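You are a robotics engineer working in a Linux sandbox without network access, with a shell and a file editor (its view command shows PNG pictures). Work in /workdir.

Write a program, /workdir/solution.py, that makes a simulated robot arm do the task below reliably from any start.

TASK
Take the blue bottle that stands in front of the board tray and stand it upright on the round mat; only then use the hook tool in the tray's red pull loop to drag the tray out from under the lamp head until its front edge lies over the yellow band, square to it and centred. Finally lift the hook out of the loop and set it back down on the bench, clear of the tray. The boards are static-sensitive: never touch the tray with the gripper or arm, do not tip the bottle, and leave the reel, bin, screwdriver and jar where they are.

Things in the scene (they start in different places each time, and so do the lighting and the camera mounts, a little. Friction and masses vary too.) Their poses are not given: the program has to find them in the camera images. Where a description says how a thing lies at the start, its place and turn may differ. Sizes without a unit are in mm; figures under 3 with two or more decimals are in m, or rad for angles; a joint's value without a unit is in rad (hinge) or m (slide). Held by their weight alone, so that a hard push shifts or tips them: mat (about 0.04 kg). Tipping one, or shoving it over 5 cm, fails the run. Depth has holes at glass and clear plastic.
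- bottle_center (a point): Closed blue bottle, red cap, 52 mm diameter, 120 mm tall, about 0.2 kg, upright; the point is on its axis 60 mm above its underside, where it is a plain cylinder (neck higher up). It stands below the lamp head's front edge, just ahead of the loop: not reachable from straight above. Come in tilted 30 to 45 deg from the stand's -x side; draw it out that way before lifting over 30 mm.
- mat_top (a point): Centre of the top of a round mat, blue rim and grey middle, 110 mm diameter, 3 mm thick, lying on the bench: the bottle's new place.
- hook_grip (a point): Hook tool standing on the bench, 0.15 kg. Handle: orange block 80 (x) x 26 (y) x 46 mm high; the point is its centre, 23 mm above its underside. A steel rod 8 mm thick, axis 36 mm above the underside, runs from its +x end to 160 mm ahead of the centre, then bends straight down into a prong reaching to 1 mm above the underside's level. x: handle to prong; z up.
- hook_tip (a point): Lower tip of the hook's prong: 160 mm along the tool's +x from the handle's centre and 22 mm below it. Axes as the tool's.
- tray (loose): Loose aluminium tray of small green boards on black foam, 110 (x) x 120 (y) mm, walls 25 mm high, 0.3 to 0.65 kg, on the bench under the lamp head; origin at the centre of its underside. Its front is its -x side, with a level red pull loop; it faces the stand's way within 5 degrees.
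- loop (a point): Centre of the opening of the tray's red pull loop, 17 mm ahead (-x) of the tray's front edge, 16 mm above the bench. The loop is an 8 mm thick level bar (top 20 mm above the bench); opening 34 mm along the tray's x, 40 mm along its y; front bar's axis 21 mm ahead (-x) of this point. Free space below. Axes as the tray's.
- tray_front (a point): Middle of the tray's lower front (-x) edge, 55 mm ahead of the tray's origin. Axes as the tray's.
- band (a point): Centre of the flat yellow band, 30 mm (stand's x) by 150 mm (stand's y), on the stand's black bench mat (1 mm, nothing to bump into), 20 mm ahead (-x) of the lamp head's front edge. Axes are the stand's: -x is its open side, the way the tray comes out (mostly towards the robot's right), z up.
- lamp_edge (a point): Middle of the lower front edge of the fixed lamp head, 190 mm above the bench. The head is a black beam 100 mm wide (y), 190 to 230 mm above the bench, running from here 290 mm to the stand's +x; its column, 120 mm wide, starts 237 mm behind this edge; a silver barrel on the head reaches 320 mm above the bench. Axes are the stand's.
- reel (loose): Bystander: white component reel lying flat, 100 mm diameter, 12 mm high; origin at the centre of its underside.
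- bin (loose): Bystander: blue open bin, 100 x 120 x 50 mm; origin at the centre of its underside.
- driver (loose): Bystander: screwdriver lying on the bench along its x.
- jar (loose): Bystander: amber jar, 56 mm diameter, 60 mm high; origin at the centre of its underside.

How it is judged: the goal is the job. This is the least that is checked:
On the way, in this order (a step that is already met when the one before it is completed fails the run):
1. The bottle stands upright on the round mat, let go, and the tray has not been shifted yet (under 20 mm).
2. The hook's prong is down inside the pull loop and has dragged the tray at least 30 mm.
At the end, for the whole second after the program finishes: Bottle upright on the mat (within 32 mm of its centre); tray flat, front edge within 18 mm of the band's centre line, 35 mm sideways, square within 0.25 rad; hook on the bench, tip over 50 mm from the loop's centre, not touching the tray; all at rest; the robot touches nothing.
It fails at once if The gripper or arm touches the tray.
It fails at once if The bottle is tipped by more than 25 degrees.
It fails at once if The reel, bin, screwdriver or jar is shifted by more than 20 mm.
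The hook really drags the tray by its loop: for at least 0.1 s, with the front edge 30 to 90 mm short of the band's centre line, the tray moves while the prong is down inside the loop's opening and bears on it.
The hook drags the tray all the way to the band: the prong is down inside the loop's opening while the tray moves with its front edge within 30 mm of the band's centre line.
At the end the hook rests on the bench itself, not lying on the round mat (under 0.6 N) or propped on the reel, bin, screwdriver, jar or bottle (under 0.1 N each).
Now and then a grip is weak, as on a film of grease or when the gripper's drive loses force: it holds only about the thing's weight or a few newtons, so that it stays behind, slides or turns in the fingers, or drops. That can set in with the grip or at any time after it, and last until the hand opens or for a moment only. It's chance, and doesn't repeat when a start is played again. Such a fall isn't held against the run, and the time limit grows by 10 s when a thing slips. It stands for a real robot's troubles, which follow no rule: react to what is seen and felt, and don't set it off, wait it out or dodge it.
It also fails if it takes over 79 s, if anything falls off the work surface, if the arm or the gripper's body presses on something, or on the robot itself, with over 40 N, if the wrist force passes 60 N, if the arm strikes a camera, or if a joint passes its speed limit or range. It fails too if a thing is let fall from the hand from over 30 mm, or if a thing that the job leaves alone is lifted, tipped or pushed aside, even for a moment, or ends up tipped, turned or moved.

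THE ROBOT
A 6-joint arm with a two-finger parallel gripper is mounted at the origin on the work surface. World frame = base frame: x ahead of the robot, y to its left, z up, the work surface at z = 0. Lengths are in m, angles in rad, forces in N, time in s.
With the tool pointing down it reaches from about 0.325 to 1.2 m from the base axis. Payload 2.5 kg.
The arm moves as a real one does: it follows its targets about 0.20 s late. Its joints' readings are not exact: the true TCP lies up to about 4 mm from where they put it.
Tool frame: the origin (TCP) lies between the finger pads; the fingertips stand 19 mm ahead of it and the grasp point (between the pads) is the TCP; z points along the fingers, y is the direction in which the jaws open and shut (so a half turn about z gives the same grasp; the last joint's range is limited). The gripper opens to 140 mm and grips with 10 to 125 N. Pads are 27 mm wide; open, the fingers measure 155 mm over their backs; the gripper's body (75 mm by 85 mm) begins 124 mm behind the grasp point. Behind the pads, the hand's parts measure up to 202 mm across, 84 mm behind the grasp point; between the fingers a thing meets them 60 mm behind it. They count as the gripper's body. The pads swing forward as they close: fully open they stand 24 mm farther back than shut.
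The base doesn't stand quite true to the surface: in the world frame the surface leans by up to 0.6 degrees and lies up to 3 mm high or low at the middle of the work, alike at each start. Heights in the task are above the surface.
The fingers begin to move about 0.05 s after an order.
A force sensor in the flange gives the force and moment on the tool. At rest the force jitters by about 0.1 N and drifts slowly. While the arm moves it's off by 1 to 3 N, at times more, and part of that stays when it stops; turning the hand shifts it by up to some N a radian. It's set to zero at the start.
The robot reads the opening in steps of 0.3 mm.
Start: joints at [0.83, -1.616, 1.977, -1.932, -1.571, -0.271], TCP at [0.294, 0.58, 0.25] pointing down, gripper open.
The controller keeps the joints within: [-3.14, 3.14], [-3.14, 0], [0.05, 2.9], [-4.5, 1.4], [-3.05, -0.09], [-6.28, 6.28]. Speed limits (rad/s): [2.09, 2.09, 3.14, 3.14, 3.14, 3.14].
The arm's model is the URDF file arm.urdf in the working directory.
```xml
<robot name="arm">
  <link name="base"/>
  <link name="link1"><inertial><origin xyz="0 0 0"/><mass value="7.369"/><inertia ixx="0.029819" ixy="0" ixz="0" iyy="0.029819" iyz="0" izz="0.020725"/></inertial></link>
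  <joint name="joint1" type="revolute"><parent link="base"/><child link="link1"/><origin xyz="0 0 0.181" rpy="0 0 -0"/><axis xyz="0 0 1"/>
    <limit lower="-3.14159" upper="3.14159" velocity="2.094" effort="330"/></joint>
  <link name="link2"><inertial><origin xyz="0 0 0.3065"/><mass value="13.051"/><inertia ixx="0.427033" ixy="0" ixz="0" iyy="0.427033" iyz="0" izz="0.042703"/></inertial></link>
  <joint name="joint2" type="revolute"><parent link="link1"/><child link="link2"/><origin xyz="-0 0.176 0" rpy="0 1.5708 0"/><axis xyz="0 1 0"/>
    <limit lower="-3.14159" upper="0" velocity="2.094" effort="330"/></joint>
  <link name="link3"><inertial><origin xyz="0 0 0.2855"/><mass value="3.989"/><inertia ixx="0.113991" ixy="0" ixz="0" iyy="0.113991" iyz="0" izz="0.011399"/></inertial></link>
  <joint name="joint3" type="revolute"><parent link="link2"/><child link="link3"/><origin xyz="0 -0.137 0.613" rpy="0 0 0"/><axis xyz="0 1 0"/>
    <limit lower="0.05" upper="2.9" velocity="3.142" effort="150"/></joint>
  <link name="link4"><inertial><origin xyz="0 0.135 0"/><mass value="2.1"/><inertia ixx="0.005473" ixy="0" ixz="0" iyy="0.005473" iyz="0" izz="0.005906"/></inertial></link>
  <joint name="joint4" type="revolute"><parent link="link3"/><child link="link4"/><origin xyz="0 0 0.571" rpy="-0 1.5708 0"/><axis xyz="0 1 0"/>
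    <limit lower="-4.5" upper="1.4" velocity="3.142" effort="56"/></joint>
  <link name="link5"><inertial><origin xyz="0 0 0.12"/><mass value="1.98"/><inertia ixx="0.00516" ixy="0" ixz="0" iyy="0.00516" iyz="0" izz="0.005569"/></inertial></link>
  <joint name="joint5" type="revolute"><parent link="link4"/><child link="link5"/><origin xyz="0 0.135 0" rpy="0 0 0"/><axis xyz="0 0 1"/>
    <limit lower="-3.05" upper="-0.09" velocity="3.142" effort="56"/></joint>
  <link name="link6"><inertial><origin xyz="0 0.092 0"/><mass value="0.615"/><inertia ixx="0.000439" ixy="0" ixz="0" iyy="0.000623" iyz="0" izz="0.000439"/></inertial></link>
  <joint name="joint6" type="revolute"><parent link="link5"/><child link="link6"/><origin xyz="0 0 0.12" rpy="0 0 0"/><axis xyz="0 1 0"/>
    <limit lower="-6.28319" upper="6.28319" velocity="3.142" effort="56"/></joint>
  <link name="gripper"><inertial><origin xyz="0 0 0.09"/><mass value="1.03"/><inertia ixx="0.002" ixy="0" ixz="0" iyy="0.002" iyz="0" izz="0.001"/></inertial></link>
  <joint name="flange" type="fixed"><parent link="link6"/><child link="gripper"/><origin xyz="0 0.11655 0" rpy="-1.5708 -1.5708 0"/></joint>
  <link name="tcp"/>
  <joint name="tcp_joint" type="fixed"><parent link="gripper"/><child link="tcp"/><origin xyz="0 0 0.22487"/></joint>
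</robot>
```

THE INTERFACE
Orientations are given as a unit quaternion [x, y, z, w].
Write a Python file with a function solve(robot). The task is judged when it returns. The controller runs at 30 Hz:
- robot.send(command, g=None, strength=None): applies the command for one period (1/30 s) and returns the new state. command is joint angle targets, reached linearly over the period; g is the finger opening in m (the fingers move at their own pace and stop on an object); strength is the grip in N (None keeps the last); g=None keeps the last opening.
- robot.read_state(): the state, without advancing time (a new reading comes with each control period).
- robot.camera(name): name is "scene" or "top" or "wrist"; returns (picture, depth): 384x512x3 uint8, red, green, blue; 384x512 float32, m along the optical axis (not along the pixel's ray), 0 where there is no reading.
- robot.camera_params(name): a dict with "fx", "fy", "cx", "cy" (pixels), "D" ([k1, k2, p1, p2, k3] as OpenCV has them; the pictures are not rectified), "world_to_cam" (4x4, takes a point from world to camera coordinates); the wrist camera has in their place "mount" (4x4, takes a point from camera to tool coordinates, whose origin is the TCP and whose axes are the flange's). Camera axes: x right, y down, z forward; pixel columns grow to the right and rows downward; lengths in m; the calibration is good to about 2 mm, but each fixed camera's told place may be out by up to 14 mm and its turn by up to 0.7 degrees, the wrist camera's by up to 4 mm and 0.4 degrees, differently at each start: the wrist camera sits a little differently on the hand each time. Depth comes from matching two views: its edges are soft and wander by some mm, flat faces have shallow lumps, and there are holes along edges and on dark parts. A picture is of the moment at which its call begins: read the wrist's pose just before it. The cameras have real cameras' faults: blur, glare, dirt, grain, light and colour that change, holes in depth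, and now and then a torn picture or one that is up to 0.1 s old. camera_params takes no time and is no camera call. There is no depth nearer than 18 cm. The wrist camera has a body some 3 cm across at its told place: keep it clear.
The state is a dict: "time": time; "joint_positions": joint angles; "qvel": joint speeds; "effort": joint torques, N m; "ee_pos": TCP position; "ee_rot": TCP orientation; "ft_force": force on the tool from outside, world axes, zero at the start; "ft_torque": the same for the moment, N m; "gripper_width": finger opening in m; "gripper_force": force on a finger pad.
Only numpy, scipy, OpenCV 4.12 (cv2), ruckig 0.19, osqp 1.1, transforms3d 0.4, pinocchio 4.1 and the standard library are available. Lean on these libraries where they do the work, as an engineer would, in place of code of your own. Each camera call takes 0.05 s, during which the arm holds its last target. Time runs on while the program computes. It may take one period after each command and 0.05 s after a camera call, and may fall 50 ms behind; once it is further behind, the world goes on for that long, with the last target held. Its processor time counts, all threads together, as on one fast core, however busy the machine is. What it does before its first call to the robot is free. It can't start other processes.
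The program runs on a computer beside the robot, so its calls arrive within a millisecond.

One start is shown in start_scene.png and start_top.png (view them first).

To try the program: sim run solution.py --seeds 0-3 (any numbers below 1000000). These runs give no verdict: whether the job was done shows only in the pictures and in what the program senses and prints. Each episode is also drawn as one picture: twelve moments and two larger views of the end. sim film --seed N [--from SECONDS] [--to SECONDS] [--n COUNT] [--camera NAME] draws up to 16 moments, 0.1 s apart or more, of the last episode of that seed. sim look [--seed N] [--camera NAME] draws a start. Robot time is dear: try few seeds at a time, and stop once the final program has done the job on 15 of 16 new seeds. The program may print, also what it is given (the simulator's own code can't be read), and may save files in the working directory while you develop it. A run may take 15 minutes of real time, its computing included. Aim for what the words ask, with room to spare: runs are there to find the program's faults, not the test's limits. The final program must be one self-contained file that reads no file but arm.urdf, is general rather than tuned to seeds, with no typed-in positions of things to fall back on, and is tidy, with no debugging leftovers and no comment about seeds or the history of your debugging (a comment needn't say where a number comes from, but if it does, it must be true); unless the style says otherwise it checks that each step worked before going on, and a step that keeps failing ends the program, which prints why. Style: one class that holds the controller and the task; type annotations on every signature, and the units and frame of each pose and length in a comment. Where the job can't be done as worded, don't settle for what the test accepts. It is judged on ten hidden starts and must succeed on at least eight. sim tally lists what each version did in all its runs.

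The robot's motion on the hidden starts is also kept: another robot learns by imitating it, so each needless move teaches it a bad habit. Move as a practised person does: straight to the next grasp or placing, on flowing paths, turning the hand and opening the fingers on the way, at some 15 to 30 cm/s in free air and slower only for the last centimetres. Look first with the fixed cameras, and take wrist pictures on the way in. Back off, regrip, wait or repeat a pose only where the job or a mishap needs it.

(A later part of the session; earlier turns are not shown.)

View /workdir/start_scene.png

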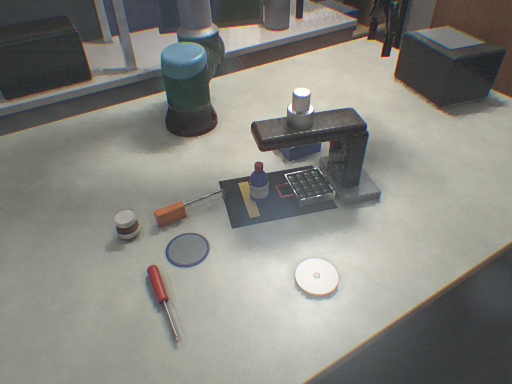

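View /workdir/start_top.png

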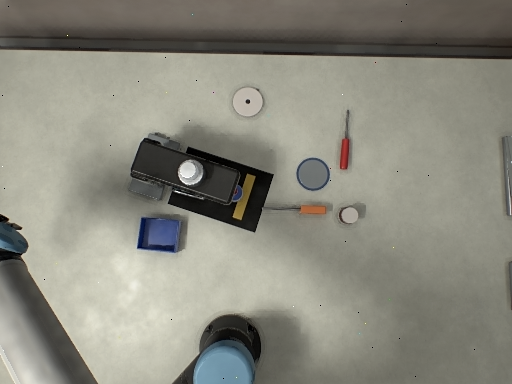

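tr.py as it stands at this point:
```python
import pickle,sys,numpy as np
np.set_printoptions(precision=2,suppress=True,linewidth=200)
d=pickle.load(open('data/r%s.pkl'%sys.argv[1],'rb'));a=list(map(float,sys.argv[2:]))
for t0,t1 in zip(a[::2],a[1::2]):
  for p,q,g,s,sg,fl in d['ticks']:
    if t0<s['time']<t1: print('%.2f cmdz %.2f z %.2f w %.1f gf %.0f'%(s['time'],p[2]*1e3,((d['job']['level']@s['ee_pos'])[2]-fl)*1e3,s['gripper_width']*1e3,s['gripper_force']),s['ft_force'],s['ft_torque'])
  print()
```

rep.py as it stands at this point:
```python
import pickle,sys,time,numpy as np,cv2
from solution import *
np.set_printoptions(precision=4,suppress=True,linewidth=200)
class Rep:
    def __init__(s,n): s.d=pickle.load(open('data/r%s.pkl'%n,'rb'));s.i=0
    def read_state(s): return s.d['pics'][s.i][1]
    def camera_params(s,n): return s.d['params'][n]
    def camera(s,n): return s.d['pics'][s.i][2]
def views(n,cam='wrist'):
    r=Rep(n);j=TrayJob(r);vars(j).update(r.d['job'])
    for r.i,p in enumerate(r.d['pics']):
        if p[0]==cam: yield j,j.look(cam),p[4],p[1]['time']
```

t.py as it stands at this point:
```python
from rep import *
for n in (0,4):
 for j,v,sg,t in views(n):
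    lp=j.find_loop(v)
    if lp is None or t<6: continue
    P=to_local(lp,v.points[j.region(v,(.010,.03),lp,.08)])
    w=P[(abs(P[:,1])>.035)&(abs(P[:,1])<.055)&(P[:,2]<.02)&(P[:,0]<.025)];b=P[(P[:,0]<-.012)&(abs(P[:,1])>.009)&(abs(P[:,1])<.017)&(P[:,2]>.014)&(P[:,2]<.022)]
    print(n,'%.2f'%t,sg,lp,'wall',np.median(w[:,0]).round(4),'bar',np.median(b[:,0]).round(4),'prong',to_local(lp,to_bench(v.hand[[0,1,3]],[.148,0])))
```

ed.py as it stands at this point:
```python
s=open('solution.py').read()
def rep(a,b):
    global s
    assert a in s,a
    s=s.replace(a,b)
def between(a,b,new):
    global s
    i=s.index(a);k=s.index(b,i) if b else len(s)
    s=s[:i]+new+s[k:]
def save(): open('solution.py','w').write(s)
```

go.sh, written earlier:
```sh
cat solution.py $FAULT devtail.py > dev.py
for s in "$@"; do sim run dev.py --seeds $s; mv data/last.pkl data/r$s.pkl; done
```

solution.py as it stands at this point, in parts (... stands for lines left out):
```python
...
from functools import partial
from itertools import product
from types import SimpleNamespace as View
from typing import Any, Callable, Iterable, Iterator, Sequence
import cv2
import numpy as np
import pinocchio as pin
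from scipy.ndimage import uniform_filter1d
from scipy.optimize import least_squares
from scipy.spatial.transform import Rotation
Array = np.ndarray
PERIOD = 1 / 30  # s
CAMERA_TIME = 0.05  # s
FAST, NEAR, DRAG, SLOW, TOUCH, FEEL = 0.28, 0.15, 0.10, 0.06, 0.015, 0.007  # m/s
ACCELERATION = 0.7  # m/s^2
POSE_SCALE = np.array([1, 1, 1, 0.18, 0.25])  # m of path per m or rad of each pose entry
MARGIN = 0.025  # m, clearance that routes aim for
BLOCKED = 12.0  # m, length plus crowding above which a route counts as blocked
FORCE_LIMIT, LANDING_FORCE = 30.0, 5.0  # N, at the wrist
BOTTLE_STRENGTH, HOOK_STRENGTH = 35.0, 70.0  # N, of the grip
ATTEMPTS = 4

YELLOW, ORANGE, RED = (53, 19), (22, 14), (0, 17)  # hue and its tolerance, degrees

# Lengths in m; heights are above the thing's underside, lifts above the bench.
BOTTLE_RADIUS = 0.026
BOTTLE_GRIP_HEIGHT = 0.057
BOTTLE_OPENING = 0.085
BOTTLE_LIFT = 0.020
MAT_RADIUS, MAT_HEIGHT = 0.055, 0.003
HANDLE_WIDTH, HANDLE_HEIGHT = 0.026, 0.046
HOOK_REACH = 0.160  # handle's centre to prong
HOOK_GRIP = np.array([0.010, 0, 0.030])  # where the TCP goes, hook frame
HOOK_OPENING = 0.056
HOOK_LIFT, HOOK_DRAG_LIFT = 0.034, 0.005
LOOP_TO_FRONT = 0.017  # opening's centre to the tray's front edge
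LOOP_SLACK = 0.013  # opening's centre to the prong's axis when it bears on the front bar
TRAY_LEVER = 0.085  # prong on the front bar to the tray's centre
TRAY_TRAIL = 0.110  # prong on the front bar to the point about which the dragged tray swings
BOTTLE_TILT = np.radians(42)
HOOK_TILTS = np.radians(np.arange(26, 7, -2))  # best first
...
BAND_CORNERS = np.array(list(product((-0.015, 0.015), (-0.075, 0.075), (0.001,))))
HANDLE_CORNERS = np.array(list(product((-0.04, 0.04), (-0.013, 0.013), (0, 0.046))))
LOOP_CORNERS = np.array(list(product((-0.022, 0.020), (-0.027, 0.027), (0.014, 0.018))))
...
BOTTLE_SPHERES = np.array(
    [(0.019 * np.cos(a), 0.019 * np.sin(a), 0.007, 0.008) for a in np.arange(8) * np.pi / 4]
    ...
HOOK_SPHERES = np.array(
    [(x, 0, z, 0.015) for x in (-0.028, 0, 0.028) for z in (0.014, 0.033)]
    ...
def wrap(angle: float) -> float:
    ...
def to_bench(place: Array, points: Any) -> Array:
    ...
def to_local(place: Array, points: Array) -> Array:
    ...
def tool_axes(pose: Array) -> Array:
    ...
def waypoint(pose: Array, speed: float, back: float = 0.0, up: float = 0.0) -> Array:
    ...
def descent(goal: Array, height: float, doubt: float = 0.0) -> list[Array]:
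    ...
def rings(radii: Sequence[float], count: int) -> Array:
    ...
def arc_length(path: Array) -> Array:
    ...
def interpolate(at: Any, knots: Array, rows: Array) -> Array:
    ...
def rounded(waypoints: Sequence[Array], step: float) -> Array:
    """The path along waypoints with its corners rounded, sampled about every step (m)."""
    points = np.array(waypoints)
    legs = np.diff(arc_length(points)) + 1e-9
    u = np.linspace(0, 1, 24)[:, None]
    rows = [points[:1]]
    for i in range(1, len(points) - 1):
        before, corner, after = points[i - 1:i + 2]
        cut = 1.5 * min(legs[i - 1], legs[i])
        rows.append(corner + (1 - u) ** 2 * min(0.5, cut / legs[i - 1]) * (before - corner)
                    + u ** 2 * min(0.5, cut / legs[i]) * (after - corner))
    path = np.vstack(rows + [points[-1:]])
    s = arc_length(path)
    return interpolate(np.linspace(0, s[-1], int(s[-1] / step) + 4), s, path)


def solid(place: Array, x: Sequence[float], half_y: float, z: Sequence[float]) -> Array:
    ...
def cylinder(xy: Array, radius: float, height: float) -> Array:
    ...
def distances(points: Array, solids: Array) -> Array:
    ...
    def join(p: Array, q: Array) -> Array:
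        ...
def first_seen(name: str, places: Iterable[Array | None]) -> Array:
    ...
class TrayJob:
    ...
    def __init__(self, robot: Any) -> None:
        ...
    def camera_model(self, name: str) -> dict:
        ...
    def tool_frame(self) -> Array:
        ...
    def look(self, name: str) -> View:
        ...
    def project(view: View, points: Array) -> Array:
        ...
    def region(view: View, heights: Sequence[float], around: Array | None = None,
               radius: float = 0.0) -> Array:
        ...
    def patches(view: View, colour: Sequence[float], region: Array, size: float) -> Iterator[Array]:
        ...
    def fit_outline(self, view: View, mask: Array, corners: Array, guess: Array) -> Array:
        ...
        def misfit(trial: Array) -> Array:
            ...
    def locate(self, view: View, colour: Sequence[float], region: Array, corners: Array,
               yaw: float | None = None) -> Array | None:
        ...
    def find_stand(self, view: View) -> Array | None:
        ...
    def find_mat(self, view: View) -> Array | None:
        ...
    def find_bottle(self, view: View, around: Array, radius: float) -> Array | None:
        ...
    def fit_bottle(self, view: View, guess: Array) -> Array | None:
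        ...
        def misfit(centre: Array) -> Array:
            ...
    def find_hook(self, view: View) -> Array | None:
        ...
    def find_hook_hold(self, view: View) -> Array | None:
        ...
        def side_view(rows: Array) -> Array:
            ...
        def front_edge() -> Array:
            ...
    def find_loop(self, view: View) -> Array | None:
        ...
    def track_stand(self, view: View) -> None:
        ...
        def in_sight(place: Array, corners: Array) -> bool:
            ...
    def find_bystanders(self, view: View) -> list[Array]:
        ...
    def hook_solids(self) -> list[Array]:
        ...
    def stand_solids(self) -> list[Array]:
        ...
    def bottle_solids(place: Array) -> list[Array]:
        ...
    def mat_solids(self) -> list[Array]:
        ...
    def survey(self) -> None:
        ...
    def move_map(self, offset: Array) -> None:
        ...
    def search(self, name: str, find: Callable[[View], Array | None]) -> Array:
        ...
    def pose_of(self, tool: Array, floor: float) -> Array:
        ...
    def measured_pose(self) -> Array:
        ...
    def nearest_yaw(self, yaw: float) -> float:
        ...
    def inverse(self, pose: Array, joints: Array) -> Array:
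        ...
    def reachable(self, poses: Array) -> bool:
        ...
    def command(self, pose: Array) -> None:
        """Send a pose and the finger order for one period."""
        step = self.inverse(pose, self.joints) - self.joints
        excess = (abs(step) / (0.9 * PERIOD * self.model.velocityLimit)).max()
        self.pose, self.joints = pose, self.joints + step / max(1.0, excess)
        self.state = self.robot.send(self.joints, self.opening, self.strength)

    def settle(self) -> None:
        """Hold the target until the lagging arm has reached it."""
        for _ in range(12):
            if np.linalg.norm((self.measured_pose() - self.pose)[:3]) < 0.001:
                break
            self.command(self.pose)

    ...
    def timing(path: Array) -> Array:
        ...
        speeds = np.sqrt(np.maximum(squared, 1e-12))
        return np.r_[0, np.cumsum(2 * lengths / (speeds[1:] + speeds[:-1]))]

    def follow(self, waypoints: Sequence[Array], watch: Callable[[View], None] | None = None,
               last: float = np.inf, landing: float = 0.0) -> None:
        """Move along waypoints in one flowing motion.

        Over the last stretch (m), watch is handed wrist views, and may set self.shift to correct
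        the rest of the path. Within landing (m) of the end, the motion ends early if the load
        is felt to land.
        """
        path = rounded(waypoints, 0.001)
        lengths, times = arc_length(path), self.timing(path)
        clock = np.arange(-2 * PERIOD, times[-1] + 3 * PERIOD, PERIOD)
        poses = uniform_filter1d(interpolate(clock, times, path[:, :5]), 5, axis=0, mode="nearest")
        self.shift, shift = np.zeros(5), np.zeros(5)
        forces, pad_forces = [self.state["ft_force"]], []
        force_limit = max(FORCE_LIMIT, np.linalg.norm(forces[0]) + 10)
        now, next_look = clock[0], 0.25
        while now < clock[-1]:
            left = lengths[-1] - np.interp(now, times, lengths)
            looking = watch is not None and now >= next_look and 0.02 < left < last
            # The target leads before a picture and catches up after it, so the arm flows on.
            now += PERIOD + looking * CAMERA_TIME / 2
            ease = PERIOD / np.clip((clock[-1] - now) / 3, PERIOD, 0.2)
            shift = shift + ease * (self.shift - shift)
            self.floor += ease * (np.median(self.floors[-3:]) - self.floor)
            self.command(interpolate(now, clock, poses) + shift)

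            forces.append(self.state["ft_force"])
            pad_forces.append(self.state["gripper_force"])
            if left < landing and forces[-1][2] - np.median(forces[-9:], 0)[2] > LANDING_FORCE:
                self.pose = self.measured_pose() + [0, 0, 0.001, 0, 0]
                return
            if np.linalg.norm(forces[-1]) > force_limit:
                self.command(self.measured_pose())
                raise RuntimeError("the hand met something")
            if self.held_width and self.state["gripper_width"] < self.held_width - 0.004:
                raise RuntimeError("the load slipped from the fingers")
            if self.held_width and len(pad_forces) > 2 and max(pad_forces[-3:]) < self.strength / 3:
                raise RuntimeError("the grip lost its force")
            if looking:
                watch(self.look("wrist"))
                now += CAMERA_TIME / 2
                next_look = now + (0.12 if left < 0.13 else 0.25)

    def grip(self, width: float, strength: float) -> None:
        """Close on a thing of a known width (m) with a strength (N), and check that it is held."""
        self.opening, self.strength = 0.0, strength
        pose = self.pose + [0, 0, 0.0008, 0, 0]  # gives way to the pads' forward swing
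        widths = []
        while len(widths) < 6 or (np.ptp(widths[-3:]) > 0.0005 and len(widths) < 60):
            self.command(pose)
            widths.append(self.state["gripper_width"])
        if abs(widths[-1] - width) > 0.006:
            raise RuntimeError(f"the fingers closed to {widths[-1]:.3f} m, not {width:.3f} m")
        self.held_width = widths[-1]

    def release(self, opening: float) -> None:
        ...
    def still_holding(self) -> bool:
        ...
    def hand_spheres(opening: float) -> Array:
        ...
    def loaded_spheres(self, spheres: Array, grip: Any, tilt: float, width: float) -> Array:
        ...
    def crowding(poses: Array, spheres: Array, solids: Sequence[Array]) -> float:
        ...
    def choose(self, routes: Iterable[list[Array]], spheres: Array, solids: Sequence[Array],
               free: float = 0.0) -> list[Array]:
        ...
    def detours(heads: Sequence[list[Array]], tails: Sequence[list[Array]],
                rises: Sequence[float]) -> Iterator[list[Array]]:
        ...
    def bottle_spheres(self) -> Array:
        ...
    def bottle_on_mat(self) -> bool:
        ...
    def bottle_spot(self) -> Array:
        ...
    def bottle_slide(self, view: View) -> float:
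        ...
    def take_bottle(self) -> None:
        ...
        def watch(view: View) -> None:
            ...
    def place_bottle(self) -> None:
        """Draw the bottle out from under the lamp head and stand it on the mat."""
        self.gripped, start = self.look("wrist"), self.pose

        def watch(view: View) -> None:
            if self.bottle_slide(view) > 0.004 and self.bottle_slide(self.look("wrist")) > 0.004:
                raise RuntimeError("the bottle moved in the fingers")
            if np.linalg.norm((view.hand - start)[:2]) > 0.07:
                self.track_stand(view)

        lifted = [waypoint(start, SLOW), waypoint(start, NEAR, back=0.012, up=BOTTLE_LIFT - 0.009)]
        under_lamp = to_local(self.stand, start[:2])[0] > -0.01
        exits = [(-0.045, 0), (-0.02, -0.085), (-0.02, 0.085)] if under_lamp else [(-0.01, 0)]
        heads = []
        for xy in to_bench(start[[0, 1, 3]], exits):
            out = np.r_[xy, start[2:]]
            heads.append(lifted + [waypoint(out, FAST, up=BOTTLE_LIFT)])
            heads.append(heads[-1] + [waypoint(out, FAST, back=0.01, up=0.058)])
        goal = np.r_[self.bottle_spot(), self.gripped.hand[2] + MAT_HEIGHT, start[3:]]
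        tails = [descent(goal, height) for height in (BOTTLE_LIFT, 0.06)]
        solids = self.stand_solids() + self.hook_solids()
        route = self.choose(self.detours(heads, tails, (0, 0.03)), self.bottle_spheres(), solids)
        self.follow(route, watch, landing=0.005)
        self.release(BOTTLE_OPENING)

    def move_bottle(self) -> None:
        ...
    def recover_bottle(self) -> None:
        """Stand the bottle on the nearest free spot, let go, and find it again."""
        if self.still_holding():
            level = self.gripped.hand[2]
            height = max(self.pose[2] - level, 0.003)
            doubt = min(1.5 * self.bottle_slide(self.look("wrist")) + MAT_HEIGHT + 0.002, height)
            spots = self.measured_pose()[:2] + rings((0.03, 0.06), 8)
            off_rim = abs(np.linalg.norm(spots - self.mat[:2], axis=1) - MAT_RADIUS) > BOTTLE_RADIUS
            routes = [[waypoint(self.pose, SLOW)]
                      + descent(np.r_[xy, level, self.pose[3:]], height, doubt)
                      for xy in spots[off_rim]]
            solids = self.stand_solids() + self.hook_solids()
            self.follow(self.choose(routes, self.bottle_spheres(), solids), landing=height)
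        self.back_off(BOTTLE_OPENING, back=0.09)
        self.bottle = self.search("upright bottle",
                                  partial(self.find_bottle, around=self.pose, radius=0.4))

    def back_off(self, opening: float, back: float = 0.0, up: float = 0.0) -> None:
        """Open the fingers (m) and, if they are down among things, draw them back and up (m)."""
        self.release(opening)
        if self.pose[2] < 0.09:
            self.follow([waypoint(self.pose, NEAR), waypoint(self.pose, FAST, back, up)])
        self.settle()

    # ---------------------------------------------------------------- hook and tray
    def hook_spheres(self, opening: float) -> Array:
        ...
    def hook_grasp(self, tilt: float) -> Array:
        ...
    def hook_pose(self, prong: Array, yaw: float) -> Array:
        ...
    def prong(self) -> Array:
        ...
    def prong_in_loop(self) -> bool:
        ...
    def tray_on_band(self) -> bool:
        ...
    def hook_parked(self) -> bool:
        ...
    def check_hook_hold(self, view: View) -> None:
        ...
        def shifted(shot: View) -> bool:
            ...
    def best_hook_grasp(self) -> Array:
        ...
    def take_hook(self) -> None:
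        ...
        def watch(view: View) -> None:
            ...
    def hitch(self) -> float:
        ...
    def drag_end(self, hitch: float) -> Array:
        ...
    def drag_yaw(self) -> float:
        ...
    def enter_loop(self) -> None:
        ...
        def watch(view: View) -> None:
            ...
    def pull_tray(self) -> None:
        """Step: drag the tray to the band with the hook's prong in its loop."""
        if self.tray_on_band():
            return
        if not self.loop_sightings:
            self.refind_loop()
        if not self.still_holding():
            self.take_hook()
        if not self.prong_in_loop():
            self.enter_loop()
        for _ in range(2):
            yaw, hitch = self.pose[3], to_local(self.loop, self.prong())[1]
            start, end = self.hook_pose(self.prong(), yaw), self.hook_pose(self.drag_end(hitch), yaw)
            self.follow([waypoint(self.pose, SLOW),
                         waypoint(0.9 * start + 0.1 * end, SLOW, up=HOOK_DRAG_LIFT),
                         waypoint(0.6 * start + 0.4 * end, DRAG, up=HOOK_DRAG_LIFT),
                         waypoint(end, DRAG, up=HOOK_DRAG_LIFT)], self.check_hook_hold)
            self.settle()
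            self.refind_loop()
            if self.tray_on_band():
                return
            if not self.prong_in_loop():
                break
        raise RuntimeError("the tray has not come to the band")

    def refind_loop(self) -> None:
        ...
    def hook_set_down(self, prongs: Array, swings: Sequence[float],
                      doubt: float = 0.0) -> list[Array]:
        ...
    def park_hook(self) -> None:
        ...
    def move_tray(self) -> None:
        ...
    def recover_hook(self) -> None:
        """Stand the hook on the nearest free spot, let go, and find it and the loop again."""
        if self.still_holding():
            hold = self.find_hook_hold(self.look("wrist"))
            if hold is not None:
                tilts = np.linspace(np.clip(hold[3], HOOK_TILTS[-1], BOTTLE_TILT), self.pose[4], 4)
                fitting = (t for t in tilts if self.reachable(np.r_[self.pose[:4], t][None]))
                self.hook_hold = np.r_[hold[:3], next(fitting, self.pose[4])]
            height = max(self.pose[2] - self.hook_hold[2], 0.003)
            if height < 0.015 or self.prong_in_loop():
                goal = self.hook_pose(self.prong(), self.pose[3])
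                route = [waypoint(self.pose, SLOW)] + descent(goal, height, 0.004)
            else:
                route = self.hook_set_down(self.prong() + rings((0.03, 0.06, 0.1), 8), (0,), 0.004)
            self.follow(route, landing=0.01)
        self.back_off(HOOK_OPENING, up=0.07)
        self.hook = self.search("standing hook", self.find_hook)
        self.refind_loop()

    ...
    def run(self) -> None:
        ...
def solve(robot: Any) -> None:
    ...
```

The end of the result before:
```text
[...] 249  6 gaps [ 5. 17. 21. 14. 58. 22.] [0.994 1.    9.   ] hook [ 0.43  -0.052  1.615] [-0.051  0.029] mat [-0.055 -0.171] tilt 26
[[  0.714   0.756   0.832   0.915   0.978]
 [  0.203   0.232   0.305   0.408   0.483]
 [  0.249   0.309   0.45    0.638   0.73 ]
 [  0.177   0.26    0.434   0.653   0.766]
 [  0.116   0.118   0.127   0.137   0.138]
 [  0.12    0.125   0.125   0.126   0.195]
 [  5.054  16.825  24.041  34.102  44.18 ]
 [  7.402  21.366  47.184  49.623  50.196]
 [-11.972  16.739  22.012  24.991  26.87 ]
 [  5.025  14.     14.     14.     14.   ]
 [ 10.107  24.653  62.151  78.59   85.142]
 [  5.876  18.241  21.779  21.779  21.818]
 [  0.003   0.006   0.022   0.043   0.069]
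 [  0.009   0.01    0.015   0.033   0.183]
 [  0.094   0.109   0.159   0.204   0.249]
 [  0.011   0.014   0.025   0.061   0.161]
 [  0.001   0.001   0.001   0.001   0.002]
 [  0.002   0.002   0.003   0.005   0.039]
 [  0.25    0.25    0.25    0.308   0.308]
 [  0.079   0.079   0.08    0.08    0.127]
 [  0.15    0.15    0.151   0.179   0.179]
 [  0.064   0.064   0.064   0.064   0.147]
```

```bash
cd /workdir; sed -i 's/free=0.045/free=0.075/' solution.py; bash go.sh 22 14 17 11 | grep -v "^1 run"
```

```text
seed 22: ran (16.04 s, 0.23 s of it while the program computed)
  peaks (forces smoothed over 0.04 s; joint_speed as a share of its limit): {'wrist_N': 13.69, 'joint_speed': 0.44}
  printed:
    0.00 survey
    0.53 take_bottle
          route len 0.878 crowd 0.000 cpu 0.035
    5.78 place_bottle
          route len 0.305 crowd 0.000 cpu 0.028
    8.55 pull_tray
    8.55 take_hook
          route len 0.710 crowd 0.021 cpu 0.064
    13.67 enter_loop
          route len 0.639 crowd 0.048 cpu 0.056
    Attempt 1 to move the tray failed: the grip lost its force.
    13.90 recover_hook
    Attempt 2 to move the tray failed: the grip lost its force.
    14.05 recover_hook
    Attempt 3 to move the tray failed: the grip lost its force.
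    14.20 recover_hook
    Attempt 4 to move the tray failed: the grip lost its force.
    Stopping: could not move the tray.
    end 14.35
    AUDIT own front [115.01   6.82   0.05] tilt 21 hold [0.0127 0.001  0.0409] tip-loop 367
    AUDIT scene front [112.64   5.94   0.06] bottle-mat [-3.  1.]
seed 22 drawn, picture: /workdir/pics/film_15_22.png
seed 14: ran (23.12 s, 0.4 s of it while the program computed)
  peaks (forces smoothed over 0.04 s; joint_speed as a share of its limit): {'wrist_N': 15.58, 'joint_speed': 0.44}
  printed:
    0.06 survey
    0.63 take_bottle
          route len 0.936 crowd 0.000 cpu 0.070
    6.45 place_bottle
          route len 0.267 crowd 0.000 cpu 0.016
    8.87 pull_tray
    8.87 take_hook
          route len 0.517 crowd 0.032 cpu 0.028
    12.95 enter_loop
          route len 0.501 crowd 0.030 cpu 0.036
    18.40 park_hook
          route len 0.123 crowd 0.000 cpu 0.004
    Done: bottle on the mat, tray on the band, hook on the bench.
    end 21.37
    AUDIT own front [ 2.85 -0.3   0.  ] tilt 26 hold [0.012  0.001  0.0313] tip-loop 83
    AUDIT scene front [ 0.96 -1.39  0.04] bottle-mat [4. 5.]
seed 14 drawn, picture: /workdir/pics/film_16_14.png
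seed 17: ran (20.32 s, 0.24 s of it while the program computed)
  peaks (forces smoothed over 0.04 s; joint_speed as a share of its limit): {'wrist_N': 33.01, 'joint_speed': 0.45}
  printed:
    0.00 survey
    0.53 take_bottle
          route len 0.907 crowd 0.000 cpu 0.035
    6.17 place_bottle
          route len 0.242 crowd 0.000 cpu 0.020
    8.72 pull_tray
    8.72 take_hook
          route len 0.244 crowd 0.006 cpu 0.016
    11.64 enter_loop
          route len 0.188 crowd 0.030 cpu 0.016
    15.59 park_hook
          route len 0.123 crowd 0.000 cpu 0.004
    Done: bottle on the mat, tray on the band, hook on the bench.
    end 18.56
    AUDIT own front [ 2.29 -1.04 -0.01] tilt 26 hold [0.013  0.0001 0.0322] tip-loop 82
    AUDIT scene front [0.28 1.15 0.03] bottle-mat [0. 7.]
seed 17 drawn, picture: /workdir/pics/film_17_17.png
seed 11: ran (21.78 s, 0.35 s of it while the program computed)
  peaks (forces smoothed over 0.04 s; joint_speed as a share of its limit): {'wrist_N': 10.61, 'joint_speed': 0.6}
  printed:
    0.00 survey
    0.61 take_bottle
          route len 0.805 crowd 0.001 cpu 0.020
    5.22 place_bottle
          route len 0.336 crowd 0.000 cpu 0.020
    7.99 pull_tray
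    7.99 take_hook
          route len 0.473 crowd 0.000 cpu 0.016
    11.94 enter_loop
          route len 0.444 crowd 0.030 cpu 0.024
    17.02 park_hook
          route len 0.123 crowd 0.000 cpu 0.000
    Done: bottle on the mat, tray on the band, hook on the bench.
    end 19.99
    AUDIT own front [ 1.04  2.22 -0.04] tilt 22 hold [0.0133 0.0023 0.0319] tip-loop 84
    AUDIT scene front [-0.89 -0.41  0.01] bottle-mat [ 5. -1.]
seed 11 drawn, picture: /workdir/pics/film_18_11.png
```

```bash
cd /workdir; python3 tr.py 22 13.2 14.4; python3 show.py 17; cp m2.png m3.png; python3 show.py 22 12 15
cat > t.py <<'E'
from rep import *
for n in sys.argv[1:]:
 for j,v,sg,t in views(n):
    print(n,'%.2f'%t,sg,'floor %.1f'%(j.floors[-1]*1e3),v.hand[:3],j.find_hook(v) if sg=='take_hook' else j.find_bottle(v,j.stand,.1) if sg=='take_bottle' else '')
E
python3 t.py 22 17 | head -62
```

View /workdir/m1.png

View /workdir/m3.png

```text
13.22 cmdz 30.84 z 43.10 w 56.1 gf 0 [ 1.89  0.84 -0.35] [ 0.82 -0.39  0.07]
13.25 cmdz 30.29 z 40.56 w 56.1 gf 0 [ 2.22  1.34 -0.6 ] [ 0.83 -0.39  0.09]
13.28 cmdz 30.08 z 38.32 w 56.1 gf 0 [ 1.41  1.28 -0.1 ] [ 0.83 -0.4   0.09]
13.32 cmdz 30.00 z 36.41 w 56.1 gf 0 [2.08 1.49 0.13] [ 0.84 -0.39  0.1 ]
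13.35 cmdz 30.00 z 34.85 w 56.1 gf 0 [ 1.54  1.66 -0.43] [ 0.83 -0.39  0.1 ]
13.38 cmdz 30.80 z 33.62 w 56.1 gf 0 [ 1.65  1.71 -0.44] [ 0.83 -0.38  0.1 ]
13.42 cmdz 30.80 z 32.70 w 53.8 gf 0 [ 1.77  1.44 -0.54] [ 0.84 -0.39  0.11]
13.45 cmdz 30.80 z 32.07 w 46.0 gf 0 [ 1.3   0.97 -0.37] [ 0.83 -0.39  0.1 ]
13.48 cmdz 30.80 z 31.66 w 37.8 gf 0 [ 1.92  1.13 -0.49] [ 0.83 -0.38  0.11]
13.52 cmdz 30.80 z 31.40 w 29.5 gf 0 [ 2.28  1.29 -0.1 ] [ 0.81 -0.38  0.1 ]
13.55 cmdz 30.80 z 31.48 w 24.0 gf 68 [3.46 1.09 2.86] [ 0.73 -0.75  0.24]
13.58 cmdz 30.80 z 31.55 w 24.0 gf 69 [0.34 2.44 9.73] [ 0.07  0.6  -0.11]
13.62 cmdz 30.80 z 31.54 w 24.0 gf 70 [-0.24  2.74 12.75] [-0.04  1.06 -0.22]
13.70 cmdz 30.92 z 31.55 w 24.0 gf 70 [-0.87  2.78 13.34] [-0.16  1.23 -0.27]
13.73 cmdz 31.24 z 31.55 w 24.0 gf 69 [2.46 2.29 5.51] [ 0.45 -0.2   0.07]
13.77 cmdz 31.95 z 31.50 w 24.0 gf 69 [1.39 1.57 7.82] [-0.04  0.12  0.07]
13.80 cmdz 33.19 z 31.52 w 24.6 gf 50 [ 2.38  2.29 -0.72] [ 1.11 -0.56  0.1 ]
13.83 cmdz 35.14 z 31.42 w 25.5 gf 16 [ 1.7   1.64 -1.73] [ 0.94 -0.44  0.09]
13.87 cmdz 37.77 z 31.58 w 25.7 gf 7 [ 1.67  1.61 -1.24] [ 0.88 -0.46  0.09]
13.90 cmdz 40.91 z 32.15 w 25.7 gf 6 [ 1.86  0.8  -0.96] [ 0.85 -0.47  0.11]
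13.98 cmdz 40.91 z 35.09 w 25.7 gf 5 [ 2.33  1.05 -0.8 ] [ 0.88 -0.33  0.06]
14.02 cmdz 40.90 z 36.38 w 25.7 gf 5 [ 1.72  1.16 -0.66] [ 0.88 -0.33  0.07]
14.05 cmdz 40.76 z 37.48 w 25.7 gf 5 [ 1.56  1.21 -0.78] [ 0.87 -0.33  0.05]
14.13 cmdz 40.81 z 39.26 w 25.7 gf 5 [ 1.64  1.14 -0.48] [ 0.87 -0.33  0.07]
14.17 cmdz 40.92 z 39.68 w 25.7 gf 5 [ 1.7   1.13 -0.9 ] [ 0.87 -0.36  0.08]
14.20 cmdz 40.94 z 39.99 w 25.7 gf 5 [ 1.51  1.15 -0.94] [ 0.86 -0.38  0.08]
14.28 cmdz 41.04 z 40.50 w 25.7 gf 5 [ 1.97  0.88 -1.21] [ 0.83 -0.46  0.11]
14.32 cmdz 41.32 z 40.64 w 25.7 gf 5 [ 2.42  0.87 -1.08] [ 0.83 -0.46  0.11]
14.35 cmdz 41.81 z 40.74 w 25.7 gf 5 [ 1.99  1.   -1.17] [ 0.83 -0.46  0.12]

22 0.30 survey floor -4.1 [0.2958 0.5811 0.249 ] 
22 0.35 survey floor -4.1 [0.2957 0.5811 0.249 ] 
22 4.53 take_bottle floor -3.0 [ 0.5608 -0.0225  0.1607] [0.5978 0.0609 0.    ]
22 4.75 take_bottle floor -3.1 [ 0.5696 -0.0039  0.1365] [0.5979 0.0607 0.    ]
22 4.97 take_bottle floor -3.1 [0.58   0.0157 0.1111] [0.5982 0.0607 0.    ]
22 5.78 place_bottle floor -3.3 [0.5981 0.0603 0.0587] 
22 6.20 place_bottle floor -3.3 [0.5973 0.0582 0.064 ] 
22 6.55 place_bottle floor -3.2 [0.6236 0.04   0.0764] 
22 6.90 place_bottle floor -3.1 [0.661  0.0101 0.0778] 
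22 7.25 place_bottle floor -2.8 [ 0.6774 -0.0427  0.0784] 
22 7.47 place_bottle floor -2.5 [ 0.6828 -0.0929  0.0791] 
22 7.68 place_bottle floor -2.4 [ 0.6869 -0.1407  0.0798] 
22 8.50 place_bottle floor -2.2 [ 0.69   -0.1814  0.0616] 
22 12.18 take_hook floor -2.3 [ 0.5642 -0.129   0.1498] [ 0.5591 -0.0664 -1.9897]
22 12.40 take_hook floor -2.4 [ 0.5595 -0.1177  0.1347] [ 0.5613 -0.068  -2.0182]
22 12.62 take_hook floor -2.5 [ 0.5572 -0.1021  0.1102] [ 0.5607 -0.0659 -1.9999]
22 12.83 take_hook floor -2.6 [ 0.5567 -0.0849  0.0842] [ 0.5609 -0.0655 -2.0043]
22 13.62 take_hook floor -2.8 [ 0.5572 -0.0752  0.0318] [ 0.561  -0.0652 -2.0063]
22 13.90 recover_hook floor -2.6 [ 0.5566 -0.0749  0.0322] 
22 14.05 recover_hook floor -2.7 [ 0.5567 -0.075   0.0375] 
22 14.20 recover_hook floor -2.7 [ 0.5567 -0.075   0.0401] 
17 0.30 survey floor 0.3 [0.2958 0.5807 0.2455] 
17 0.35 survey floor 0.3 [0.2958 0.5807 0.2455] 
17 4.89 take_bottle floor 1.8 [ 0.4484 -0.0585  0.1589] [0.4918 0.0175 0.    ]
17 5.11 take_bottle floor 1.9 [ 0.4587 -0.0404  0.1335] [0.4914 0.0176 0.    ]
17 5.33 take_bottle floor 1.8 [ 0.4706 -0.0229  0.1084] [0.4911 0.0177 0.    ]
17 6.17 place_bottle floor 1.7 [0.4917 0.0171 0.0584] 
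17 6.59 place_bottle floor 1.7 [0.4906 0.0152 0.0639] 
17 6.94 place_bottle floor 1.7 [ 0.5149 -0.0054  0.0766] 
17 7.29 place_bottle floor 1.8 [ 0.5487 -0.0398  0.0781] 
17 7.51 place_bottle floor 2.0 [ 0.5509 -0.066   0.0784] 
17 7.72 place_bottle floor 2.1 [ 0.5418 -0.106   0.0792] 
17 8.68 place_bottle floor 2.2 [ 0.5247 -0.1662  0.0614] 
17 10.16 take_hook floor 1.8 [ 0.4424 -0.1955  0.1469] [ 0.414  -0.1938  1.3498]
17 10.38 take_hook floor 1.7 [ 0.4247 -0.1879  0.1439] [ 0.4141 -0.1937  1.3462]
17 10.59 take_hook floor 1.7 [ 0.4183 -0.1853  0.1219] [ 0.4137 -0.1936  1.3487]
17 10.81 take_hook floor 1.7 [ 0.4169 -0.1846  0.0903] [ 0.4137 -0.1936  1.3486]
17 11.59 take_hook floor 1.7 [ 0.4163 -0.1842  0.0317] [ 0.4083 -0.1952  1.295 ]
17 12.01 enter_loop floor 1.9 [ 0.4158 -0.1836  0.0387] 
17 12.36 enter_loop floor 1.7 [ 0.4168 -0.1677  0.0627] 
17 12.57 enter_loop floor 1.7 [ 0.4196 -0.1403  0.0656] 
17 12.79 enter_loop floor 1.7 [ 0.4292 -0.1093  0.0661] 
17 13.01 enter_loop floor 1.7 [ 0.4394 -0.0834  0.0652] 
17 13.99 enter_loop floor 1.7 [ 0.449  -0.0597  0.0373] 
17 14.21 enter_loop floor 1.7 [ 0.4439 -0.0708  0.0372] 
17 14.43 enter_loop floor 1.7 [ 0.4372 -0.0855  0.0371] 
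17 14.64 enter_loop floor 1.7 [ 0.4292 -0.103   0.0371] 
17 14.86 enter_loop floor 1.7 [ 0.4204 -0.122   0.037 ] 
17 15.54 enter_loop floor 1.8 [ 0.4008 -0.1643  0.0371] 
17 15.96 park_hook floor 1.8 [ 0.4012 -0.1636  0.0437] 
17 16.18 park_hook floor 1.7 [ 0.401  -0.1654  0.0579] 
17 16.39 park_hook floor 1.7 [ 0.3937 -0.1838  0.0657] 
17 16.61 park_hook floor 1.7 [ 0.3827 -0.2103  0.0639] 
17 18.56 park_hook floor 1.8 [ 0.3742 -0.2297  0.1013]
```

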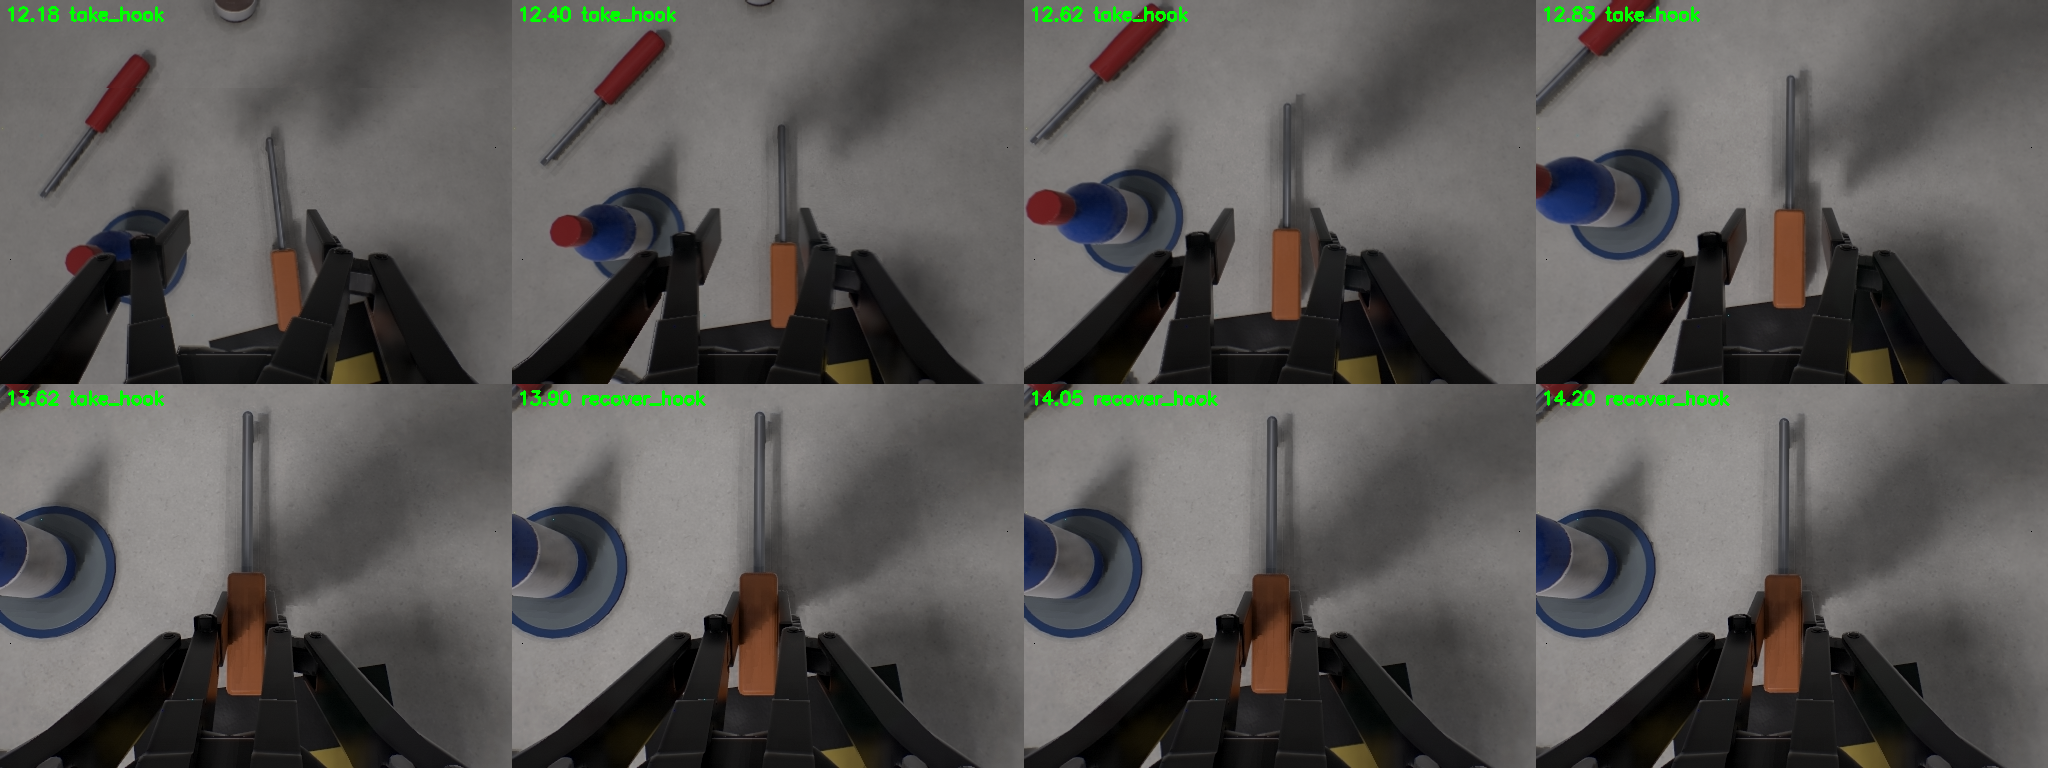

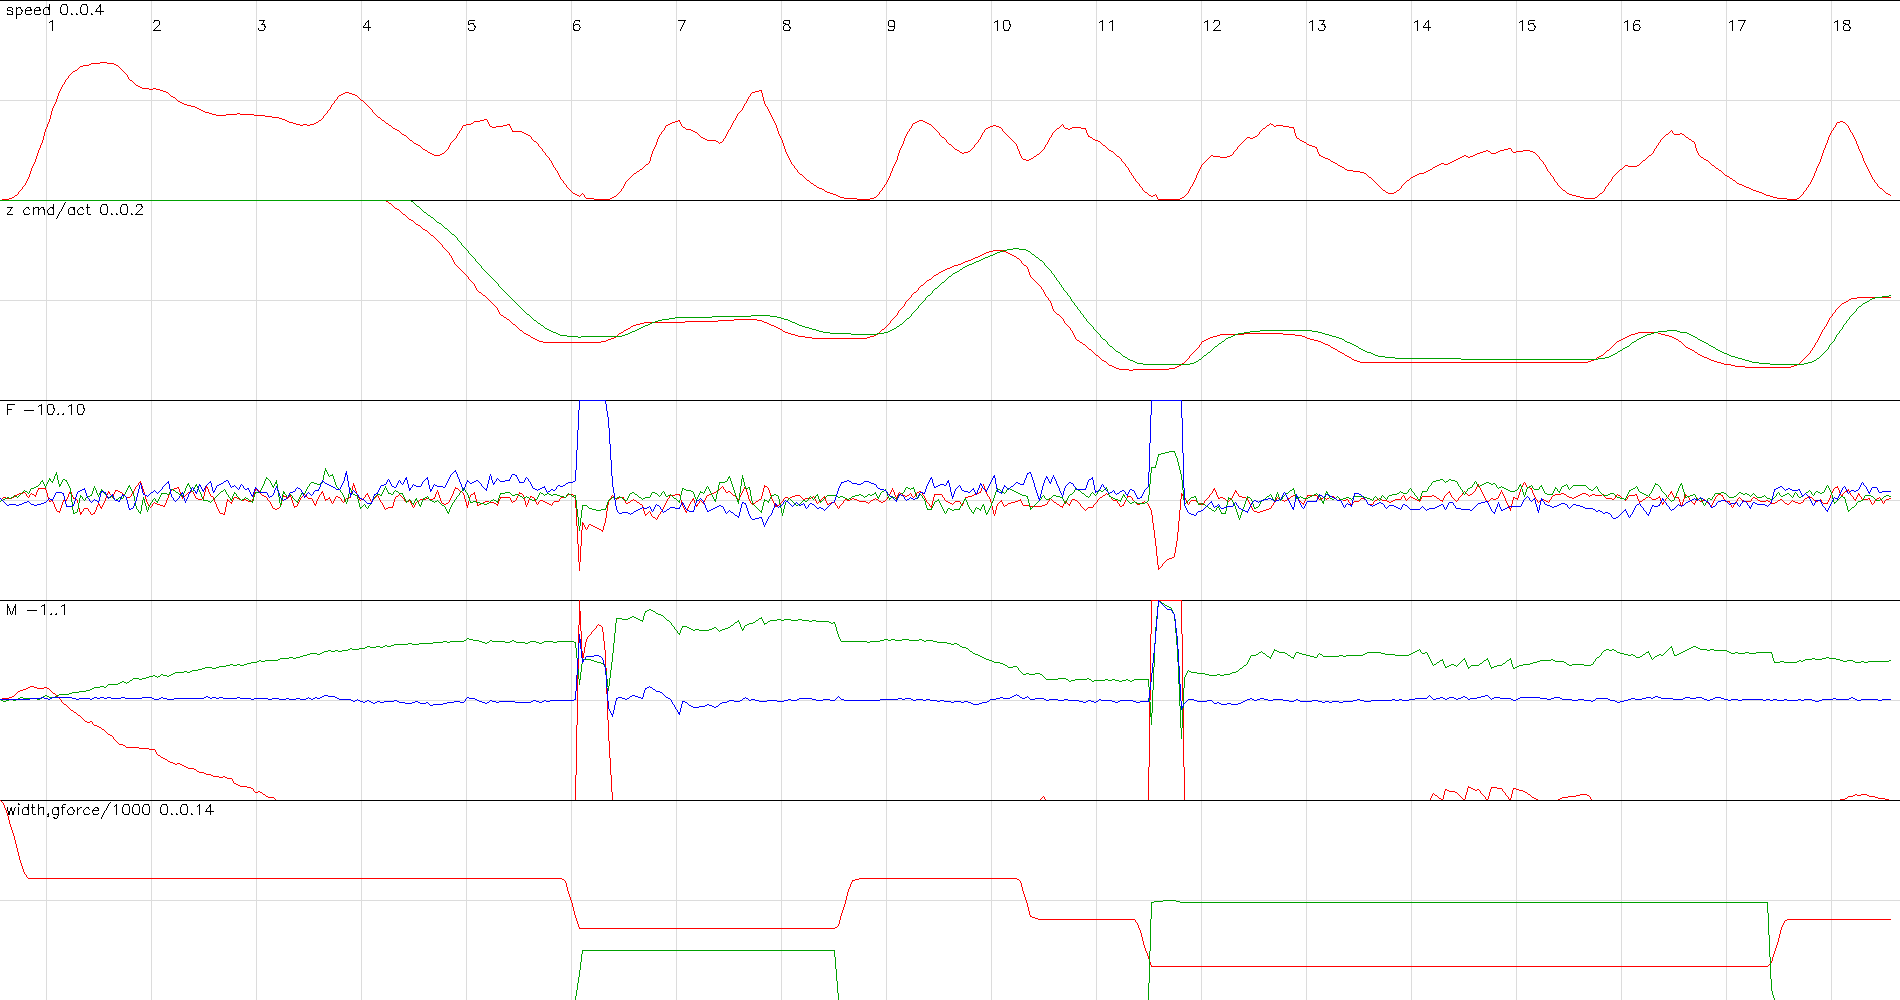

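```bash
cd /workdir; python3 - <<'E'
from ed import *
rep("np.linspace(0, 1, 24)[:, None]","np.linspace(0, 1, int(0.4 / step))[:, None]")
between('''            if self.held_width and self.state["gripper_width"] <''','''            if looking:
                watch''','''            if watch is not None and self.held_width is not None:
                if self.state["gripper_width"] < self.held_width - 0.004:
                    raise RuntimeError("the load slipped from the fingers")
                if max(pad_forces[-3:]) < self.strength / 3:
                    raise RuntimeError("the grip lost its force")
''')
rep('''[self.state["ft_force"]], []''','''[self.state["ft_force"]], [self.strength]''')
rep('''        Over the last stretch (m), watch is handed wrist views, and may set self.shift to correct
        the rest of the path. Within landing (m) of the end, the motion ends early if the load
        is felt to land.''','''        Over the last stretch (m), watch is handed wrist views, and may set self.shift to correct
        the rest of the path; a watched motion also fails if the grip on a load gives way.
        Within landing (m) of the end, the motion ends early if the load is felt to land.''')
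rep('''    def settle(self) -> None:
        """Hold the target until the lagging arm has reached it."""''','''    def settle(self) -> None:
        """Hold the target until the lagging arm has all but reached it."""''')
rep("self.pose)[:3]) < 0.001:","self.pose)[:3]) < 0.002:")
rep('''        self.opening, self.strength = 0.0, strength
        pose = self.pose + [0, 0, 0.0008, 0, 0]''','''        self.settle()
        self.opening, self.strength = 0.0, strength
        pose = self.pose + [0, 0, 0.001, 0, 0]''')
between('''        under_lamp = to_local''','''        goal = np.r_[self.bottle_spot()''','''        exits = [np.r_[xy, start[2:]] for xy in
                 to_bench(start[[0, 1, 3]], [(-0.05, 0), (-0.02, -0.085), (-0.02, 0.085)])]
        if distances(exits[0][None, :3] * [1, 1, 0], np.array(self.hook_solids())).min() > 0.06:
            exits = exits[:1]  # sideways only when the hook is in the way
        heads = [lifted + [waypoint(out, FAST, up=BOTTLE_LIFT)] for out in exits]
        if to_local(self.stand, start[:2])[0] < -0.015:
            heads = [lifted]  # already out from under the lamp head
        heads += [head + [waypoint(head[-1], FAST, back=0.01, up=0.038)] for head in heads]
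''')
rep('''            height = max(self.pose[2] - self.hook_hold[2], 0.003)''','''            height = max(self.pose[2] - self.hook_hold[2], 0.001)''')
rep("max(self.pose[2] - level, 0.003)","max(self.pose[2] - level, 0.001)")
rep("ATTEMPTS = 4","ATTEMPTS = 5")
save()
E
mk(){ cat > f.py <<E

def _fault(j,r):
    plan=$1
    send=r.send; S=dict(t0=None,stage=None,on=None)
    rs=r.read_state
    def spoof(st):
        return dict(st,gripper_force=j.strength) if S['on'] else st
    def f(q,g=None,strength=None):
        t=j.state['time']
        if r.stage!=S['stage']: S.update(stage=r.stage,t0=t)
        if plan and not S['on'] and r.stage==plan[0][0] and t-S['t0']>plan[0][1] and g==0:
            _,_,w,d=plan.pop(0); S['on']=(w,t+d); print('   FAULT at %.2f'%t)
        if S['on'] and (t>S['on'][1] or g>0): S['on']=None
        return spoof(send(q,S['on'][0] if S['on'] else g,strength))
    r.send=f; r.read_state=lambda: spoof(rs())
E
}
declare -f mk > mk.sh
mk "[('place_bottle',1.1,0.054,9),('enter_loop',1.2,0.030,0.3)]"; FAULT=f.py bash go.sh 2
mk "[('place_bottle',0.0,0.0521,9),('enter_loop',3.2,0.0262,9),('park_hook',0.55,0.0261,0.3)]"; FAULT=f.py bash go.sh 32
```

```text
seed 2: stopped at 17.62 s: the force at the wrist passed 60 N (17.62 s, 0.12 s of it while the program computed)
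  peaks (forces smoothed over 0.04 s; joint_speed as a share of its limit): {'wrist_N': 60.9, 'joint_speed': 0.69}
  printed:
    0.00 survey
    0.52 take_bottle
          route len 0.903 crowd 0.000 cpu 0.041
    5.23 place_bottle
          route len 0.297 crowd 0.006 cpu 0.024
       FAULT at 6.35
    Attempt 1 to move the bottle failed: the bottle moved in the fingers.
    6.80 recover_bottle
          route len 0.039 crowd 0.000 cpu 0.003
    8.87 take_bottle
          route len 0.124 crowd 0.000 cpu 0.003
    10.55 place_bottle
          route len 0.076 crowd 0.000 cpu 0.012
    12.12 pull_tray
    12.12 take_hook
          route len 0.325 crowd 0.001 cpu 0.012
    15.13 enter_loop
          route len 0.277 crowd 0.030 cpu 0.020
       FAULT at 16.28
    Attempt 1 to move the tray failed: the hook moved in the fingers.
    16.52 recover_hook
          route len 0.086 crowd 0.000 cpu 0.004
    Attempt 2 to move the tray failed: the hand met something.
    17.30 recover_hook
          route len 0.034 crowd 0.000 cpu 0.000
    end 17.58
    Exception ignored in: <_io.TextIOWrapper mode='rw' encoding='UTF-8'>
    Traceback (most recent call last):
    BrokenPipeError: [Errno 32] Broken pipe
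seed 2 drawn, picture: /workdir/pics/film_19_2.png
1 run
seed 32: ran (33.72 s, 0.27 s of it while the program computed)
  peaks (forces smoothed over 0.04 s; joint_speed as a share of its limit): {'wrist_N': 23.14, 'joint_speed': 0.64}
  printed:
    0.00 survey
    0.52 take_bottle
          route len 0.799 crowd 0.000 cpu 0.031
    4.87 place_bottle
          route len 0.289 crowd 0.000 cpu 0.024
       FAULT at 4.95
    Attempt 1 to move the bottle failed: the bottle moved in the fingers.
    5.38 recover_bottle
          route len 0.020 crowd 0.000 cpu 0.004
    9.45 take_bottle
          route len 0.094 crowd 0.000 cpu 0.003
    10.98 place_bottle
          route len 0.284 crowd 0.000 cpu 0.012
    13.40 pull_tray
    13.40 take_hook
          route len 0.274 crowd 0.001 cpu 0.012
    16.32 enter_loop
          route len 0.192 crowd 0.030 cpu 0.016
       FAULT at 19.50
    Attempt 1 to move the tray failed: the hook moved in the fingers.
    19.85 recover_hook
    21.47 pull_tray
    21.47 take_hook
          route len 0.043 crowd 0.000 cpu 0.000
    24.13 park_hook
          route len 0.121 crowd 0.000 cpu 0.004
       FAULT at 24.65
    Attempt 2 to move the tray failed: the hook moved in the fingers.
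    25.03 recover_hook
    26.98 pull_tray
    26.98 park_hook
    26.98 take_hook
          route len 0.099 crowd 0.000 cpu 0.004
          route len 0.112 crowd 0.000 cpu 0.008
    Done: bottle on the mat, tray on the band, hook on the bench.
    end 31.92
    AUDIT own front [ 2.97  1.44 -0.02] tilt 20 hold [0.0124 0.0017 0.0269] tip-loop 84
    AUDIT scene front [-0.35  0.49 -0.04] bottle-mat [-1.  1.]
seed 32 drawn, picture: /workdir/pics/film_20_32.png
1 run
cat: 'data/part*': No such file or directory
rm: cannot remove 'data/part*': No such file or directory
```

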